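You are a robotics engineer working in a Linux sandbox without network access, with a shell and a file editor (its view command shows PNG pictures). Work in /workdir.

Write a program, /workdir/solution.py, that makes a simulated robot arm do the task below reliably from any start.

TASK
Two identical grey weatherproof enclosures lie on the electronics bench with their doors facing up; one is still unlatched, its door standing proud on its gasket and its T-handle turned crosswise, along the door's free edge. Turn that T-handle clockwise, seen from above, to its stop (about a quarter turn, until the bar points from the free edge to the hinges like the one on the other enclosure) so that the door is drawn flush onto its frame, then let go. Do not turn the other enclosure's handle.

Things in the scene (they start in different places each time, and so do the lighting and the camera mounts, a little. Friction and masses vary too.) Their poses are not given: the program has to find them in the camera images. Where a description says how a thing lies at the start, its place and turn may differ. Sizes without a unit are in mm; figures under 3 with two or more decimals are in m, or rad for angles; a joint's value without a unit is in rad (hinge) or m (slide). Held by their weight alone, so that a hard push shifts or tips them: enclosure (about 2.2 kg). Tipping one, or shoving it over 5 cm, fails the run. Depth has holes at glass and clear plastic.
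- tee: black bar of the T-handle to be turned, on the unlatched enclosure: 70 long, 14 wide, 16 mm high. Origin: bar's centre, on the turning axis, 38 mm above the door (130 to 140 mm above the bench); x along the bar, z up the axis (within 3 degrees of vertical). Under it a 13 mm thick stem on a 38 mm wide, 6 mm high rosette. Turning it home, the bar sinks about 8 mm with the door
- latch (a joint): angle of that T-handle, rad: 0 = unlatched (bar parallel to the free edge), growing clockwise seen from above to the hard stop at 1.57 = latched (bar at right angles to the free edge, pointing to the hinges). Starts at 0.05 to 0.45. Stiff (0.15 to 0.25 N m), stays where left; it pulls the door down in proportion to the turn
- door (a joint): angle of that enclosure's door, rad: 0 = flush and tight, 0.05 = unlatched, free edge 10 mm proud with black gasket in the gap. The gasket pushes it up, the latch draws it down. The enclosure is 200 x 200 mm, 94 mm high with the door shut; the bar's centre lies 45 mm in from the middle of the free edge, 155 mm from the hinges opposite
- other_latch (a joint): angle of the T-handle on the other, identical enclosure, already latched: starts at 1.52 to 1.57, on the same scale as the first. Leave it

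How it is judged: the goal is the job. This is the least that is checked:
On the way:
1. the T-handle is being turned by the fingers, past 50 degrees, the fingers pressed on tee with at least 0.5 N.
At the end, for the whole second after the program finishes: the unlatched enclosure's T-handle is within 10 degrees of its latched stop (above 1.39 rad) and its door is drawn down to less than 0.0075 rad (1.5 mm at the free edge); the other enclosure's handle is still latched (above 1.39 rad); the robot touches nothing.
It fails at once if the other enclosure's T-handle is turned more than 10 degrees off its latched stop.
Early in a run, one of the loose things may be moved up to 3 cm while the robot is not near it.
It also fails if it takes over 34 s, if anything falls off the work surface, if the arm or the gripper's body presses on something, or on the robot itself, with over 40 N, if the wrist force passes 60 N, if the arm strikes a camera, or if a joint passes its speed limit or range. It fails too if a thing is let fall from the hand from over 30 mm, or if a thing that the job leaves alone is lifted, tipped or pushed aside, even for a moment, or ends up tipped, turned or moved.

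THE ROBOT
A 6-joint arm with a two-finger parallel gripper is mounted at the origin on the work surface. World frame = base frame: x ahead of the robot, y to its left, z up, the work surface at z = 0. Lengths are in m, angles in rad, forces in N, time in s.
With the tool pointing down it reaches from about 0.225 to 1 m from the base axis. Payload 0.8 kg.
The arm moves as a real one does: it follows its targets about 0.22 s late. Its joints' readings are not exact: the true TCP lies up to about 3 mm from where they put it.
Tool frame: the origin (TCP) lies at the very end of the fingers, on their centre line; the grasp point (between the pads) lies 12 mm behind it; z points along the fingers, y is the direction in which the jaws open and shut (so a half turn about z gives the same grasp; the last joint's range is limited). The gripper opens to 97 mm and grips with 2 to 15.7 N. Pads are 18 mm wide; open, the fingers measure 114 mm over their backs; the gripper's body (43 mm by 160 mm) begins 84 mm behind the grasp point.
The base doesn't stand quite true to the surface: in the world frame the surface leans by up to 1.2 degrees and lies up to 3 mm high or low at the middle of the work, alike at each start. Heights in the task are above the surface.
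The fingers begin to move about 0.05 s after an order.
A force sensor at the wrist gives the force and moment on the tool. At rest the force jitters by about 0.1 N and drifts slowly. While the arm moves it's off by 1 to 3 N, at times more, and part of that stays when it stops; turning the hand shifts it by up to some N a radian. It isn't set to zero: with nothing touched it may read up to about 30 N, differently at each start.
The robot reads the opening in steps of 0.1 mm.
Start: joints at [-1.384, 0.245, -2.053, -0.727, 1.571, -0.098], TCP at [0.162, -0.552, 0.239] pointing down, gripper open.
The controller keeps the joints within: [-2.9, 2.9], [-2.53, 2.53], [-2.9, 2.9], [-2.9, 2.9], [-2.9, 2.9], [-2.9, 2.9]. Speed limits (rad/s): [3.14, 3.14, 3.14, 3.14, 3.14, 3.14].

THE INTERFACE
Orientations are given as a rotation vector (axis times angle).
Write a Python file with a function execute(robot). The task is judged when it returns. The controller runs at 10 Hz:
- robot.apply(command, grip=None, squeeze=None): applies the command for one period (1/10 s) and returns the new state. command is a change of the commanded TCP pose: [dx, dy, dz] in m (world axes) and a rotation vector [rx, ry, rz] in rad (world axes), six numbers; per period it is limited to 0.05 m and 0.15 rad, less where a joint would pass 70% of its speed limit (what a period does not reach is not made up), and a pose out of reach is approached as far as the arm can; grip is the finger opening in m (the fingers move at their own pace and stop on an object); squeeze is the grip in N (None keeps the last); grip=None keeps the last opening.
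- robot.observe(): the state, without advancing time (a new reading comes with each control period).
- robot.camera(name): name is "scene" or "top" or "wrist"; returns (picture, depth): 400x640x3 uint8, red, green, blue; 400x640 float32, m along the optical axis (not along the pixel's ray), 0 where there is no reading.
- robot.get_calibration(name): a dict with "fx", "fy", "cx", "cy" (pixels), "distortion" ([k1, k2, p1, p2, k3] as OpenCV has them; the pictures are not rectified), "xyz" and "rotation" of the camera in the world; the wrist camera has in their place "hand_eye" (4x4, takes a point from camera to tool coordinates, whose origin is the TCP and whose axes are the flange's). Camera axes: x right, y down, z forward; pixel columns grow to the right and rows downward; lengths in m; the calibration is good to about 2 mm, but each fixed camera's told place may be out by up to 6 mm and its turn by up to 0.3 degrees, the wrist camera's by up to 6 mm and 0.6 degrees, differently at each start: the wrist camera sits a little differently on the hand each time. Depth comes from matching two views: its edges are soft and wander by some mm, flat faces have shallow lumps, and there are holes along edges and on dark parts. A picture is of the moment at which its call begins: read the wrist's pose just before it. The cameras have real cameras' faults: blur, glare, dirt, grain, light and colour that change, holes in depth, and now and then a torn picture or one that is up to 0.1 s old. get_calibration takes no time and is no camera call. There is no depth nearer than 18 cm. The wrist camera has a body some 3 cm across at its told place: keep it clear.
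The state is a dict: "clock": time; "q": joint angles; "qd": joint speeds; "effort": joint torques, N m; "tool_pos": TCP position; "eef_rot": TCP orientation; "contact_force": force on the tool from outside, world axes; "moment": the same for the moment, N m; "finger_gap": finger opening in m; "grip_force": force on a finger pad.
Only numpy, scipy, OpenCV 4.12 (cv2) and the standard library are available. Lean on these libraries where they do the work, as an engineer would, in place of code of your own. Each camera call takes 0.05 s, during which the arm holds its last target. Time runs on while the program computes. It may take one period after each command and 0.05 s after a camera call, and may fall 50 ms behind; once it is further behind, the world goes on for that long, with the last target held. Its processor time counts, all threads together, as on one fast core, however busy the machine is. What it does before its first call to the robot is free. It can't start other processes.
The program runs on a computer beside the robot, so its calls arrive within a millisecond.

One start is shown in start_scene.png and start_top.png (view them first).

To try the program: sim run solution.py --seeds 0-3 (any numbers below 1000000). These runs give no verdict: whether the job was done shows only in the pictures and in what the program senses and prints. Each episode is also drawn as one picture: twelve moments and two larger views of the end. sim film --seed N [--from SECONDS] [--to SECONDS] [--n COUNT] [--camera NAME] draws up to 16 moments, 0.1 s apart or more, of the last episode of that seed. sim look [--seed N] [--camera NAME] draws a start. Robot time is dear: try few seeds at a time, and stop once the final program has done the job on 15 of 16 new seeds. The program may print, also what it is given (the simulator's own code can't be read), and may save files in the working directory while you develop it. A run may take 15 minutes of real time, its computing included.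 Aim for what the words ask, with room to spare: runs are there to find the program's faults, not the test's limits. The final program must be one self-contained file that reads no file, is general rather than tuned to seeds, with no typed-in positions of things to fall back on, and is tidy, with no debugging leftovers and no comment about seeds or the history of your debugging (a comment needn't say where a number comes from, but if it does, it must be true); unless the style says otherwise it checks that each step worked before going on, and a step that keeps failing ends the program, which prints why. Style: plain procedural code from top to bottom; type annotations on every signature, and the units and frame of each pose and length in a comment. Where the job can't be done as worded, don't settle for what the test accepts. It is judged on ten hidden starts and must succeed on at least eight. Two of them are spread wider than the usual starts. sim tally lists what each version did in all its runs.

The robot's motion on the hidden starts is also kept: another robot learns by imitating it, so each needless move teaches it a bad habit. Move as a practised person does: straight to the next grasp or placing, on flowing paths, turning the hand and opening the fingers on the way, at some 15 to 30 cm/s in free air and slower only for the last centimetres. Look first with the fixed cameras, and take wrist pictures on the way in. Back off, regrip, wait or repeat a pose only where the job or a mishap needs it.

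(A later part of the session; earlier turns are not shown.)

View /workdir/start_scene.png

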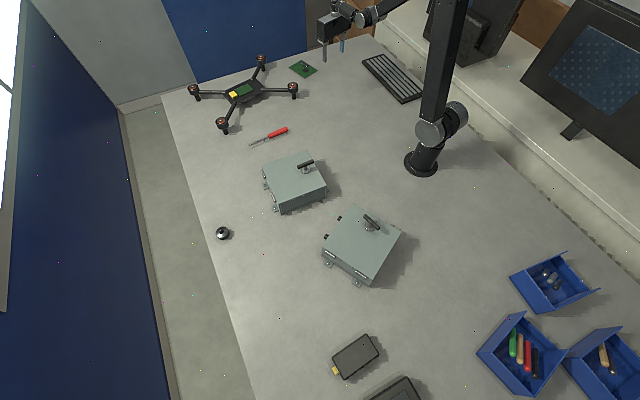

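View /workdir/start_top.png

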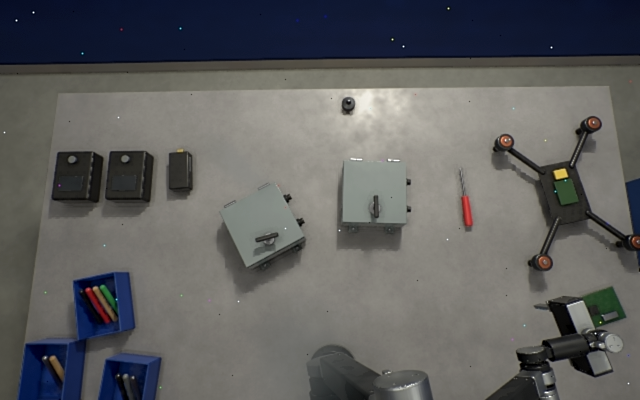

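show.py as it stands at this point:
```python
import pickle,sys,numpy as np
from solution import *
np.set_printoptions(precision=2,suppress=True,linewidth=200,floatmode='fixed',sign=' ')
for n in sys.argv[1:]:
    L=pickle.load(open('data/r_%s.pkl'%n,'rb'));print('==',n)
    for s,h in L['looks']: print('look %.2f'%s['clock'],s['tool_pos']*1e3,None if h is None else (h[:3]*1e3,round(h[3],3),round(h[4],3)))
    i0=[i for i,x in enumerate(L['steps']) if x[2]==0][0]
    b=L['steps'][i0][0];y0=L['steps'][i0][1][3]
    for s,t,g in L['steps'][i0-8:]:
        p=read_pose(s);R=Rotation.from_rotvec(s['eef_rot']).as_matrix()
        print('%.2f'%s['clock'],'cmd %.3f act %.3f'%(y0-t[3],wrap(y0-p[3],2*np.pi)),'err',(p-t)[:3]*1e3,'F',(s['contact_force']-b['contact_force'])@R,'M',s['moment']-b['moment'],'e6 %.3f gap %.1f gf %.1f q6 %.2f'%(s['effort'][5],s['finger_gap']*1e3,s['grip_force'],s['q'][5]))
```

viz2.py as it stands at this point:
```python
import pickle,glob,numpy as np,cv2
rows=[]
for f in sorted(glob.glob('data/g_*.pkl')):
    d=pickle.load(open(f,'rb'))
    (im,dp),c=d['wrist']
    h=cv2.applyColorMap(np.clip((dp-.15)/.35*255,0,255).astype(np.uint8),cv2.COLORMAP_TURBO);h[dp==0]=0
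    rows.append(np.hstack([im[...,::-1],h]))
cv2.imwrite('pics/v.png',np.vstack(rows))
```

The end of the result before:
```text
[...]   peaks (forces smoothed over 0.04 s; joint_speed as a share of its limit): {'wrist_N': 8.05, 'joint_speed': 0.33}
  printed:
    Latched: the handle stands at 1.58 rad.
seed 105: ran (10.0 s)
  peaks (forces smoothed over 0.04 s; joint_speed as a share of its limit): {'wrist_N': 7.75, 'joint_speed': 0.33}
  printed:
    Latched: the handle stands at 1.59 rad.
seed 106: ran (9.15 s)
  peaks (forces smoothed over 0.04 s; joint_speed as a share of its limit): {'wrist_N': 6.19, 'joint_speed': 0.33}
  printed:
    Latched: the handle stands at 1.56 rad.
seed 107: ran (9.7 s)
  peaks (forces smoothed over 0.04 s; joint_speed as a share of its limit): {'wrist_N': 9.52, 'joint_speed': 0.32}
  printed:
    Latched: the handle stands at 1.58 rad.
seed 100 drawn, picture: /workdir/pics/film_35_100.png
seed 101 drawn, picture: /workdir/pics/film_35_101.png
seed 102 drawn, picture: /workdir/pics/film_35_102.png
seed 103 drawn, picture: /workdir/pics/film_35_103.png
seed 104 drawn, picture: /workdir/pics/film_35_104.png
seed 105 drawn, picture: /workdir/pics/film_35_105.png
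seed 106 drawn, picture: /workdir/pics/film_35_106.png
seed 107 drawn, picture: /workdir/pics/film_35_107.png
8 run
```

```bash
cd /workdir; sim run solution.py --seeds 108-115 | grep -v drawn; python3 - <<'E'
import cv2,glob,numpy as np
t=[]
for s in range(100,116):
    im=cv2.imread(glob.glob('pics/film_*_%d.png'%s)[0])[675:]
    im=cv2.resize(im,(660,248),interpolation=cv2.INTER_AREA);cv2.putText(im,str(s),(5,240),0,.7,(0,255,255),2);t.append(im)
t+=[t[0]*0]*2
cv2.imwrite('pics/v.png',np.vstack([np.hstack(t[i:i+3]) for i in range(0,18,3)]))
E
sim tally
```

View /workdir/pics/v.png

```text
seed 108: ran (10.1 s)
  peaks (forces smoothed over 0.04 s; joint_speed as a share of its limit): {'wrist_N': 6.06, 'joint_speed': 0.33}
  printed:
    Latched: the handle stands at 1.57 rad.
seed 109: ran (8.7 s)
  peaks (forces smoothed over 0.04 s; joint_speed as a share of its limit): {'wrist_N': 9.01, 'joint_speed': 0.32}
  printed:
    Latched: the handle stands at 1.57 rad.
seed 110: ran (11.8 s)
  peaks (forces smoothed over 0.04 s; joint_speed as a share of its limit): {'wrist_N': 9.67, 'joint_speed': 0.32}
  printed:
    The grasp missed, with the fingers 36.4 mm apart.
    Not latched: the handle stands at 0.20 rad.
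    Latched: the handle stands at 1.57 rad.
seed 111: ran (9.7 s)
  peaks (forces smoothed over 0.04 s; joint_speed as a share of its limit): {'wrist_N': 6.77, 'joint_speed': 0.33}
  printed:
    Latched: the handle stands at 1.62 rad.
seed 112: ran (9.8 s)
  peaks (forces smoothed over 0.04 s; joint_speed as a share of its limit): {'wrist_N': 7.17, 'joint_speed': 0.33}
  printed:
    Latched: the handle stands at 1.58 rad.
seed 113: ran (9.55 s)
  peaks (forces smoothed over 0.04 s; joint_speed as a share of its limit): {'wrist_N': 9.13, 'joint_speed': 0.32}
  printed:
    Latched: the handle stands at 1.59 rad.
seed 114: ran (12.2 s)
  peaks (forces smoothed over 0.04 s; joint_speed as a share of its limit): {'wrist_N': 5.6, 'joint_speed': 0.32}
  printed:
    The grasp missed, with the fingers 36.4 mm apart.
    Not latched: the handle stands at 0.09 rad.
    Latched: the handle stands at 1.58 rad.
seed 115: ran (8.4 s)
  peaks (forces smoothed over 0.04 s; joint_speed as a share of its limit): {'wrist_N': 14.06, 'joint_speed': 0.32}
  printed:
    Latched: the handle stands at 1.57 rad.
8 run
versions 1-4: 16 runs
version 5, fa.py: 1 runs, on seeds 6; peak wrist force 8 N, highest fall 0 mm, largest shift of a thing to be left alone 0 mm
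version 6, fb.py: 1 runs, on seeds 5; peak wrist force 10 N, highest fall 0 mm, largest shift of a thing to be left alone 0 mm
version 7, fd.py: 1 runs, on seeds 5; peak wrist force 10 N, highest fall 0 mm, largest shift of a thing to be left alone 0 mm
version 8, fd.py: 1 runs, on seeds 5; peak wrist force 10 N, highest fall 0 mm, largest shift of a thing to be left alone 0 mm
version 9, fd.py: 1 runs, on seeds 5; peak wrist force 9 N, highest fall 0 mm, largest shift of a thing to be left alone 0 mm
version 10, fd.py: 1 runs, on seeds 5; peak wrist force 9 N, highest fall 0 mm, largest shift of a thing to be left alone 0 mm
version 11, fd.py: 1 runs, on seeds 5; peak wrist force 10 N, highest fall 0 mm, largest shift of a thing to be left alone 0 mm
version 12, fd.py: 1 runs, on seeds 5; peak wrist force 10 N, highest fall 0 mm, largest shift of a thing to be left alone 0 mm
version 13, fe.py: 1 runs, on seeds 3; peak wrist force 10 N, highest fall 0 mm, largest shift of a thing to be left alone 0 mm
version 14, fd.py: 1 runs, on seeds 5; peak wrist force 9 N, highest fall 0 mm, largest shift of a thing to be left alone 0 mm
version 15, fd.py: 1 runs, on seeds 5; peak wrist force 12 N, highest fall 0 mm, largest shift of a thing to be left alone 0 mm
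version 16, solution.py as it stands: 16 runs, on seeds 100-115; peak wrist force 14 N, highest fall 0 mm, largest shift of a thing to be left alone 0 mm
```

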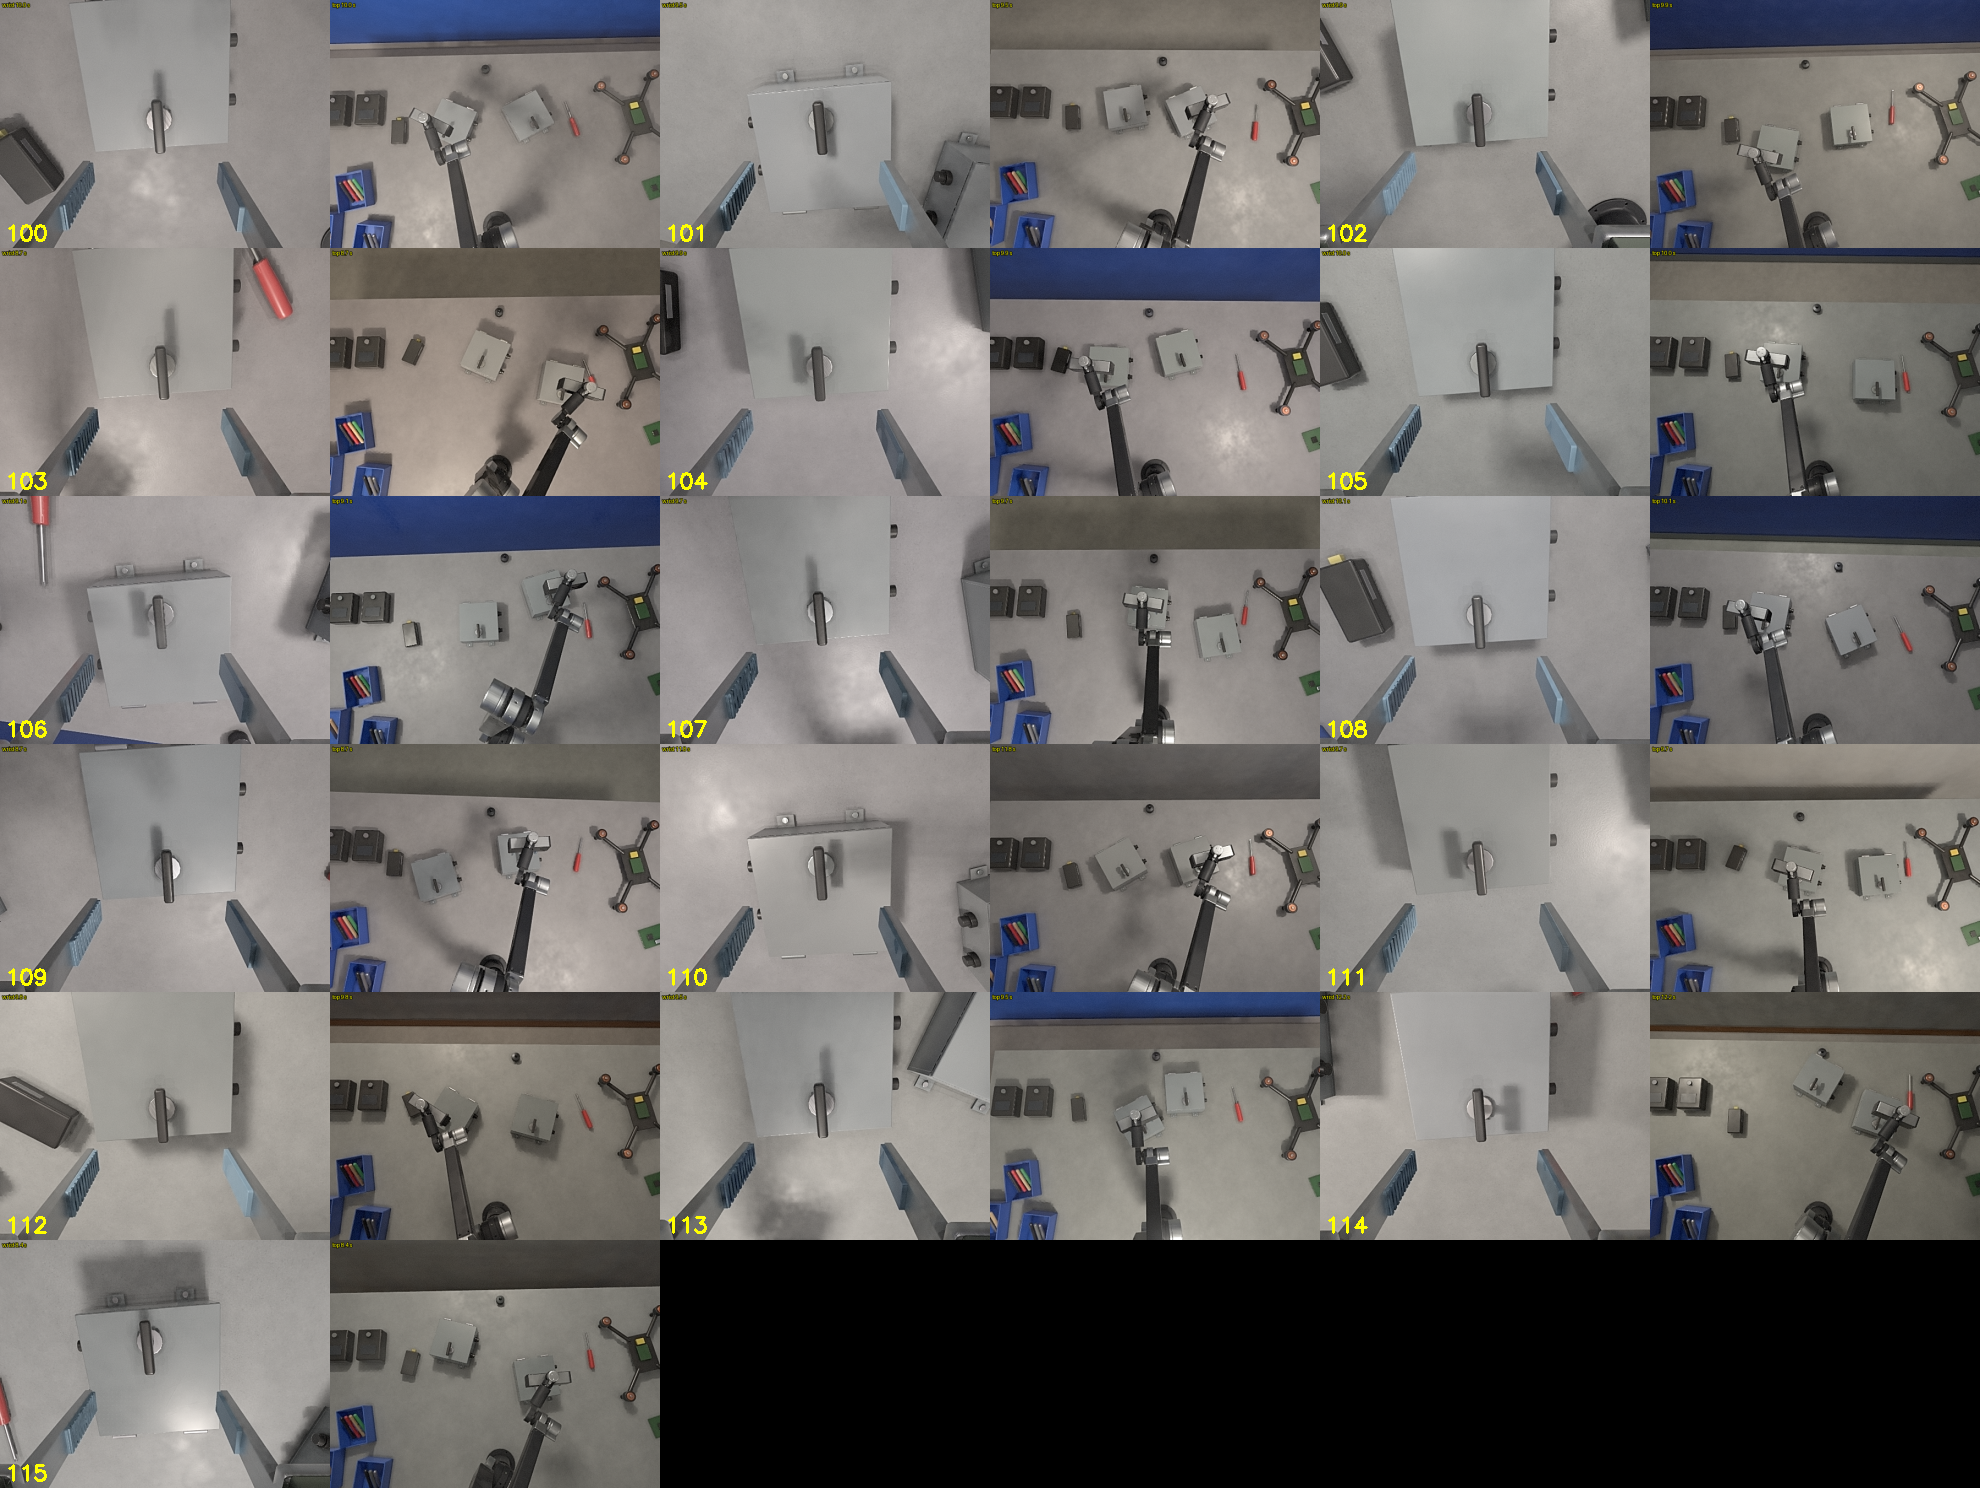

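```bash
cd /workdir; cat solution.py tail.py > dev.py; : > out.txt; for s in 110 114 115; do sim run dev.py --seeds $s >> out.txt; done; grep -v drawn out.txt; python3 summ.py out.txt; for l in $(awk '/ log /{print $2}' out.txt); do python3 show.py $l | head -34 | cut -c1-150; done
```

```text
seed 110: ran (11.86 s, 0.06 s of it while the program computed)
  peaks (forces smoothed over 0.04 s; joint_speed as a share of its limit): {'wrist_N': 9.0, 'joint_speed': 0.32}
  printed:
    The grasp missed, with the fingers 36.4 mm apart.
    Not latched: the handle stands at 0.21 rad.
    Latched: the handle stands at 1.56 rad.
    log 3468649384
1 run
seed 114: ran (12.26 s, 0.06 s of it while the program computed)
  peaks (forces smoothed over 0.04 s; joint_speed as a share of its limit): {'wrist_N': 5.53, 'joint_speed': 0.32}
  printed:
    The grasp missed, with the fingers 36.4 mm apart.
    Not latched: the handle stands at 0.08 rad.
    Latched: the handle stands at 1.56 rad.
    log 3480840143
1 run
seed 115: ran (8.45 s, 0.05 s of it while the program computed)
  peaks (forces smoothed over 0.04 s; joint_speed as a share of its limit): {'wrist_N': 14.03, 'joint_speed': 0.32}
  printed:
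    Latched: the handle stands at 1.57 rad.
    log 3487728748
1 run
110 3468649384 looks 7/7 post 9 dev [0.9 0.5 0.6 0.1 0.1 0.1 0.2] l0 0.22 l1 1.56 over -0.003 swivel -0.008 moved 21.6 door 0.0002 Fxy 9.6 e6 0.43 0.42 0.43 0.43 0.61 q6 1.05 2.40 T 10.5
114 3480840143 looks 7/7 post 9 dev [0.8 0.9 0.6 0.5 0.1 0.1 0.3] l0 0.12 l1 1.56 over 0.009 swivel -0.020 moved 28.6 door 0.0006 Fxy 9.6 e6 0.43 0.43 0.43 0.46 0.57 q6 -1.75 -0.30 T 10.9
115 3487728748 looks 7/7 post 1 dev [0.5 0.5 0.5 0.4 0.9 0.2 0.6] l0 0.21 l1 1.57 over 0.014 swivel 0.011 moved 26.3 door 0.0011 Fxy 9.5 e6 0.41 0.42 0.41 0.47 0.66 q6 1.08 2.46 T 7.1
== 3468649384
look 2.26 [ 445.94 -231.04  227.01] (array([ 514.53, -169.86,  134.98]), np.float64(-1.464), np.float64(0.222))
look 2.41 [ 468.22 -206.15  225.98] (array([ 514.92, -169.37,  135.13]), np.float64(-1.49), np.float64(0.248))
look 2.56 [ 484.32 -187.76  223.18] (array([ 514.99, -169.95,  135.27]), np.float64(-1.469), np.float64(0.218))
look 2.71 [ 499.11 -177.21  218.63] (array([ 515.29, -169.48,  135.24]), np.float64(-1.472), np.float64(0.221))
look 2.86 [ 508.36 -173.03  206.33] (array([ 515.40, -169.56,  135.29]), np.float64(-1.468), np.float64(0.206))
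look 3.01 [ 516.21 -173.31  189.59] (array([ 515.27, -169.63,  135.24]), np.float64(-1.471), np.float64(0.219))
look 3.16 [ 517.80 -172.65  166.61] (array([ 515.44, -169.31,  135.18]), np.float64(-1.478), np.float64(0.217))
look 5.01 [ 513.63 -168.94  229.75] (array([ 525.65, -190.30,  135.17]), np.float64(-1.458), np.float64(0.207))
look 5.36 [ 515.68 -169.96  237.02] (array([ 525.27, -190.61,  135.15]), np.float64(-1.453), np.float64(0.201))
look 5.51 [ 517.99 -171.84  239.65] (array([ 525.51, -190.46,  135.13]), np.float64(-1.451), np.float64(0.199))
look 5.66 [ 520.89 -178.37  240.59] (array([ 525.39, -190.20,  135.10]), np.float64(-1.455), np.float64(0.203))
look 5.81 [ 523.19 -185.19  232.95] (array([ 525.22, -189.16,  135.02]), np.float64(-1.455), np.float64(0.193))
look 5.96 [ 528.19 -190.88  222.05] (array([ 525.66, -190.59,  134.90]), np.float64(-1.452), np.float64(0.201))
look 6.11 [ 529.27 -192.49  201.67] (array([ 525.32, -189.74,  134.92]), np.float64(-1.468), np.float64(0.216))
look 6.26 [ 529.38 -192.85  177.18] (array([ 525.15, -189.72,  134.91]), np.float64(-1.451), np.float64(0.19))
look 10.51 [ 519.63 -190.16  229.18] (array([ 523.60, -189.50,  128.46]), np.float64(-2.821), np.float64(1.559))
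2.56 cmd 0.056 act 0.091 err [-23.98 -16.20   8.92] F [ 0.43 -0.36  0.78] M [ 0.01 -0.00  0.01] e6 0.229 gap 96.5 gf 0.0 q6 1.08
2.71 cmd 0.027 act 0.072 err [-12.79  -6.83  21.48] F [ 0.47 -0.31 -1.25] M [ 0.01 -0.03  0.01] e6 0.139 gap 96.5 gf 0.0 q6 1.09
2.86 cmd 0.014 act 0.046 err [-5.06 -3.00 33.22] F [-0.14 -1.07  1.19] M [ 0.01  0.00  0.01] e6 -0.234 gap 96.5 gf 0.0 q6 1.08
3.01 cmd 0.006 act 0.026 err [ 2.00 -3.51 40.24] F [-0.24 -1.86  0.40] M [-0.01 -0.02  0.01] e6 -0.240 gap 96.5 gf 0.0 q6 1.07
3.16 cmd 0.003 act 0.015 err [ 3.06 -2.97 34.55] F [-1.13  0.00  0.78] M [-0.00  0.01  0.01] e6 -0.236 gap 96.5 gf 0.0 q6 1.06
3.31 cmd 0.001 act 0.008 err [ 3.37 -2.64 22.74] F [ 0.38 -0.68  0.08] M [-0.01  0.01  0.00] e6 -0.230 gap 96.5 gf 0.0 q6 1.05
3.41 cmd 0.000 act 0.005 err [ 2.93 -2.26 14.28] F [ 0.43 -0.54  0.54] M [ 0.00 -0.01 -0.00] e6 -0.231 gap 93.4 gf 0.0 q6 1.05
3.51 cmd 0.000 act 0.003 err [ 1.61 -1.51  7.11] F [ 0.26 -0.29  0.02] M [-0.01  0.00 -0.00] e6 -0.223 gap 80.5 gf 0.0 q6 1.05
3.61 cmd 0.000 act 0.002 err [ 0.92 -1.08  3.58] F [ 0.00  0.00  0.00] M [ 0.00  0.00  0.00] e6 -0.234 gap 66.0 gf 0.0 q6 1.05
3.71 cmd 0.000 act 0.001 err [ 0.73 -0.88  2.31] F [-0.30 -0.45  0.13] M [ 0.00 -0.00  0.01] e6 -0.225 gap 51.2 gf 0.0 q6 1.05
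3.81 cmd 0.000 act 0.000 err [ 0.96 -0.65  1.92] F [ 1.70 -9.41  3.55] M [-0.10 -1.45 -0.01] e6 -0.241 gap 36.4 gf 4.3 q6 1.05
3.91 cmd 0.000 act -0.000 err [ 1.01 -0.37  1.67] F [-0.33 -0.57 -0.39] M [ 0.01 -0.01 -0.01] e6 -0.257 gap 32.3 gf 0.0 q6 1.05
4.01 cmd 0.000 act -0.000 err [ 0.67 -0.34  0.67] F [-0.20 -0.71 -0.06] M [-0.01 -0.00 -0.01] e6 -0.281 gap 45.1 gf 0.0 q6 1.05
4.11 cmd 0.000 act -0.000 err [ 0.61 -0.37 -4.21] F [-0.32 -0.90 -0.12] M [-0.01 -0.01 -0.00] e6 -0.220 gap 59.6 gf 0.0 q6 1.05
4.21 cmd 0.000 act -0.000 err [ -0.94   0.29 -16.79] F [-0.30 -0.54  0.51] M [ 0.00 -0.01 -0.00] e6 -0.225 gap 74.5 gf 0.0 q6 1.05
4.31 cmd 0.000 act -0.000 err [ -3.51   1.43 -31.95] F [-0.27 -0.60 -0.21] M [-0.00 -0.01  0.00] e6 -0.222 gap 89.2 gf 0.0 q6 1.05
4.41 cmd 0.000 act -0.000 err [ -4.57   1.91 -42.80] F [-0.50 -0.31  0.31] M [ 0.01 -0.00 -0.01] e6 -0.233 gap 95.6 gf 0.0 q6 1.05
== 3480840143
look 2.26 [ 424.02 -314.52  224.53] (array([ 477.07, -256.88,  136.01]), np.float64(4.298), np.float64(0.096))
look 2.41 [ 444.75 -296.02  223.22] (array([ 477.69, -256.21,  135.76]), np.float64(4.297), np.float64(0.087))
look 2.56 [ 459.87 -282.18  220.49] (array([ 477.35, -255.81,  135.52]), np.float64(4.294), np.float64(0.099))
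look 2.71 [ 469.42 -270.56  217.57] (array([ 477.31, -255.94,  135.40]), np.float64(4.304), np.float64(0.119))
look 2.86 [ 477.64 -265.91  210.23] (array([ 476.91, -256.00,  135.35]), np.float64(4.297), np.float64(0.126))
look 3.01 [ 478.70 -261.87  189.56] (array([ 476.70, -256.20,  135.43]), np.float64(4.298), np.float64(0.125))
look 3.16 [ 478.96 -259.96  166.92] (array([ 476.56, -256.26,  135.41]), np.float64(4.303), np.float64(0.12))
look 5.01 [ 475.34 -255.34  229.92] (array([ 473.45, -284.56,  135.15]), np.float64(4.346), np.float64(0.077))
look 5.46 [ 477.60 -257.81  238.17] (array([ 473.92, -283.77,  135.15]), np.float64(4.334), np.float64(0.08))
look 5.61 [ 476.87 -264.98  240.76] (array([ 473.83, -284.47,  135.13]), np.float64(4.337), np.float64(0.077))
look 5.76 [ 475.06 -274.08  237.58] (array([ 473.98, -284.27,  135.00]), np.float64(4.336), np.float64(0.078))
look 5.91 [ 476.13 -282.47  228.71] (array([ 473.94, -283.27,  135.21]), np.float64(4.333), np.float64(0.08))
look 6.06 [ 477.46 -286.58  212.40] (array([ 473.49, -283.67,  135.24]), np.float64(4.33), np.float64(0.093))
look 6.21 [ 477.48 -287.34  189.09] (array([ 473.29, -284.33,  135.31]), np.float64(4.339), np.float64(0.094))
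look 6.36 [ 477.43 -287.35  164.73] (array([ 473.07, -284.62,  135.21]), np.float64(4.335), np.float64(0.099))
look 10.91 [ 469.91 -282.78  229.38] (array([ 473.62, -284.56,  127.83]), np.float64(2.84), np.float64(1.564))
2.56 cmd 0.038 act 0.176 err [-16.88 -18.17   7.11] F [-1.05  0.58 -1.16] M [ 0.01 -0.01 -0.00] e6 -0.240 gap 96.5 gf 0.0 q6 -1.64
2.71 cmd 0.017 act 0.090 err [ -7.92 -10.71  20.15] F [ 0.01  0.57  0.39] M [ 0.03  0.01  0.00] e6 -0.231 gap 96.5 gf 0.0 q6 -1.69
2.86 cmd 0.009 act 0.042 err [ 0.30 -7.95 36.42] F [ 1.00 -0.55 -0.32] M [ 0.00 -0.02 -0.00] e6 -0.238 gap 96.5 gf 0.0 q6 -1.73
3.01 cmd 0.005 act 0.020 err [ 1.37 -4.89 39.50] F [ 0.09  0.48  0.49] M [ 0.01  0.01  0.01] e6 -0.213 gap 96.5 gf 0.0 q6 -1.74
3.16 cmd 0.002 act 0.010 err [ 1.64 -3.46 34.35] F [ 0.70 -0.53 -0.25] M [ 0.01  0.00  0.00] e6 -0.236 gap 96.5 gf 0.0 q6 -1.75
3.31 cmd 0.001 act 0.005 err [ 1.69 -2.63 22.88] F [-0.65  1.91  1.17] M [ 0.01  0.01 -0.00] e6 -0.226 gap 96.5 gf 0.0 q6 -1.75
3.41 cmd 0.000 act 0.003 err [ 1.55 -2.25 14.60] F [-0.38  1.32  0.47] M [-0.00 -0.01  0.00] e6 -0.236 gap 93.4 gf 0.0 q6 -1.75
3.51 cmd 0.000 act 0.002 err [ 0.89 -1.53  7.42] F [ 0.08  0.55 -0.77] M [ 0.00  0.01 -0.01] e6 -0.231 gap 80.5 gf 0.0 q6 -1.75
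3.61 cmd 0.000 act 0.001 err [ 0.56 -1.11  3.69] F [ 0.00  0.00  0.00] M [ 0.00  0.00  0.00] e6 -0.227 gap 66.0 gf 0.0 q6 -1.75
3.71 cmd 0.000 act 0.000 err [ 0.48 -0.90  2.30] F [ 0.07  0.05  0.31] M [-0.01  0.00  0.01] e6 -0.228 gap 51.2 gf 0.0 q6 -1.75
3.81 cmd 0.000 act 0.000 err [ 0.98 -0.99  2.06] F [-0.29  9.54  4.29] M [-0.46 -1.21  0.04] e6 -0.231 gap 36.4 gf 3.6 q6 -1.75
3.91 cmd 0.000 act 0.000 err [ 0.66 -0.87  1.64] F [-0.27  0.13 -0.44] M [-0.01  0.01  0.01] e6 -0.242 gap 32.3 gf 0.0 q6 -1.75
4.01 cmd 0.000 act 0.000 err [ 0.42 -0.69  0.60] F [-0.15  0.78  0.22] M [ 0.01 -0.00  0.01] e6 -0.258 gap 45.1 gf 0.0 q6 -1.75
4.11 cmd 0.000 act 0.000 err [ 0.37 -0.66 -4.30] F [-0.21  0.89 -0.13] M [-0.01 -0.01 -0.00] e6 -0.243 gap 59.6 gf 0.0 q6 -1.75
4.21 cmd 0.000 act 0.000 err [ -1.04   0.30 -16.89] F [-0.46  1.12  0.73] M [-0.00 -0.01  0.00] e6 -0.253 gap 74.5 gf 0.0 q6 -1.75
4.31 cmd 0.000 act 0.000 err [ -3.36   1.87 -32.04] F [-0.42  0.03  0.01] M [-0.01 -0.02  0.01] e6 -0.259 gap 89.2 gf 0.0 q6 -1.75
4.41 cmd 0.000 act 0.000 err [ -4.20   2.46 -42.81] F [-0.22 -0.17  0.66] M [ 0.00 -0.01  0.00] e6 -0.268 gap 95.6 gf 0.0 q6 -1.75
== 3487728748
look 1.95 [ 347.11 -259.75  233.90] (array([ 392.42, -182.83,  135.37]), np.float64(-1.649), np.float64(0.233))
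look 2.10 [ 365.19 -230.35  233.29] (array([ 391.96, -183.72,  135.43]), np.float64(-1.651), np.float64(0.234))
look 2.25 [ 378.88 -208.18  233.51] (array([ 392.46, -183.60,  135.69]), np.float64(-1.651), np.float64(0.225))
look 2.40 [ 387.68 -193.93  229.34] (array([ 392.44, -183.33,  135.83]), np.float64(-1.656), np.float64(0.22))
look 2.55 [ 391.38 -187.51  214.55] (array([ 392.24, -184.13,  135.92]), np.float64(-1.644), np.float64(0.207))
look 2.70 [ 392.82 -185.54  193.97] (array([ 391.95, -183.21,  136.09]), np.float64(-1.65), np.float64(0.213))
look 2.85 [ 393.16 -184.96  170.27] (array([ 391.92, -182.65,  136.18]), np.float64(-1.645), np.float64(0.199))
look 7.10 [ 385.89 -182.42  228.92] (array([ 371.90, -200.06,  129.59]), np.float64(-2.994), np.float64(1.568))
2.25 cmd 0.051 act 0.073 err [-12.50 -22.86  12.32] F [ 0.77  0.35  1.15] M [ 0.02 -0.01 -0.01] e6 0.228 gap 96.5 gf 0.0 q6 1.09
2.40 cmd 0.026 act 0.062 err [ -4.60 -10.08  26.12] F [-0.36  1.06  0.61] M [ 0.02  0.00 -0.01] e6 0.224 gap 96.5 gf 0.0 q6 1.12
2.55 cmd 0.014 act 0.043 err [-0.98 -3.85 35.97] F [ 1.19 -0.47 -0.31] M [ 0.02  0.01 -0.00] e6 -0.233 gap 96.5 gf 0.0 q6 1.12
2.70 cmd 0.007 act 0.027 err [ 0.43 -1.91 40.23] F [ 1.97 -0.39  0.81] M [ 0.00  0.01 -0.01] e6 -0.230 gap 96.5 gf 0.0 q6 1.11
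2.85 cmd 0.004 act 0.016 err [ 0.85 -1.34 35.32] F [ 0.93  0.30  0.83] M [ 0.00 -0.00 -0.01] e6 -0.235 gap 96.5 gf 0.0 q6 1.10
3.00 cmd 0.002 act 0.010 err [ 0.64 -1.15 23.87] F [ 0.56  0.66  1.05] M [-0.00  0.00 -0.00] e6 -0.222 gap 96.5 gf 0.0 q6 1.09
3.10 cmd 0.001 act 0.008 err [ 0.53 -1.07 15.56] F [ 1.19  0.90  0.50] M [ 0.00  0.00 -0.00] e6 -0.241 gap 93.4 gf 0.0 q6 1.09
3.20 cmd 0.000 act 0.005 err [ 0.23 -0.84  8.42] F [ 1.28  0.92 -0.10] M [ 0.00  0.01 -0.00] e6 -0.232 gap 80.5 gf 0.0 q6 1.09
3.30 cmd 0.000 act 0.003 err [ 0.18 -0.74  4.36] F [ 0.00  0.00  0.00] M [ 0.00  0.00  0.00] e6 -0.230 gap 66.0 gf 0.0 q6 1.08
3.40 cmd 0.000 act 0.002 err [ 0.26 -0.70  2.62] F [ 0.69  0.53  0.63] M [ 0.00 -0.00 -0.01] e6 -0.234 gap 51.2 gf 0.0 q6 1.08
3.50 cmd 0.000 act 0.001 err [ 0.30 -0.67  1.87] F [ 0.64  0.55  0.67] M [ 0.00  0.00 -0.00] e6 -0.229 gap 36.4 gf 0.0 q6 1.08
3.60 cmd 0.000 act 0.001 err [ 0.27 -0.62  1.46] F [ 0.93  0.53  0.50] M [ 0.02  0.00  0.00] e6 -0.226 gap 21.5 gf 0.0 q6 1.08
3.70 cmd 0.000 act 0.000 err [-0.25 -0.79  1.24] F [ 1.87  1.75 -3.00] M [-0.10  0.53  0.04] e6 -0.199 gap 14.2 gf 15.7 q6 1.08
3.80 cmd 0.033 act 0.000 err [-0.21 -0.78  1.41] F [ 1.98  1.82 -2.91] M [-0.10  0.53  0.04] e6 0.123 gap 14.2 gf 15.7 q6 1.08
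3.90 cmd 0.100 act 0.014 err [-0.10 -0.79  1.63] F [ 0.83  3.37 -8.33] M [ 0.05  0.88  0.14] e6 0.393 gap 14.2 gf 15.7 q6 1.10
4.00 cmd 0.200 act 0.052 err [-0.01 -0.79  1.93] F [ 0.99  6.60 -9.24] M [ 0.14  1.31  0.14] e6 0.415 gap 14.2 gf 15.8 q6 1.13
4.10 cmd 0.300 act 0.117 err [ 0.07 -0.78  2.10] F [ 1.74  8.27 -9.27] M [ 0.12  1.71  0.13] e6 0.440 gap 14.2 gf 15.8 q6 1.20
4.20 cmd 0.400 act 0.200 err [ 0.13 -0.75  2.20] F [  3.05   8.99 -10.42] M [-0.03  1.78  0.14] e6 0.446 gap 14.2 gf 15.8 q6 1.28
4.30 cmd 0.500 act 0.292 err [ 0.46 -0.67  2.26] F [ 3.97  4.92 -9.09] M [-0.02  1.49  0.13] e6 0.456 gap 14.2 gf 15.8 q6 1.37
4.40 cmd 0.600 act 0.389 err [ 0.56 -0.57  2.30] F [ 4.14  6.28 -8.31] M [-0.14  1.42  0.11] e6 0.459 gap 14.1 gf 15.8 q6 1.47
4.50 cmd 0.700 act 0.487 err [ 0.69 -0.46  2.33] F [ 4.57  5.55 -9.35] M [-0.18  1.37  0.10] e6 0.465 gap 14.1 gf 15.8 q6 1.57
4.60 cmd 0.800 act 0.586 err [ 0.79 -0.34  2.34] F [ 5.63  5.62 -9.26] M [-0.22  1.33  0.09] e6 0.476 gap 14.1 gf 15.8 q6 1.67
4.70 cmd 0.900 act 0.685 err [ 0.91 -0.20  2.34] F [ 5.90  3.37 -8.56] M [-0.24  1.31  0.07] e6 0.482 gap 14.1 gf 15.8 q6 1.77
4.80 cmd 1.000 act 0.785 err [ 0.98 -0.05  2.35] F [ 6.49  3.39 -7.35] M [-0.26  1.30  0.04] e6 0.481 gap 14.1 gf 15.8 q6 1.87
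4.90 cmd 1.093 act 0.884 err [ 1.03  0.11  2.30] F [ 5.93  1.71 -8.60] M [-0.25  1.32  0.02] e6 0.479 gap 14.1 gf 15.8 q6 1.97
Exception ignored on flushing sys.stdout:
BrokenPipeError: [Errno 32] Broken pipe
Exception ignored on flushing sys.stdout:
BrokenPipeError: [Errno 32] Broken pipe
```

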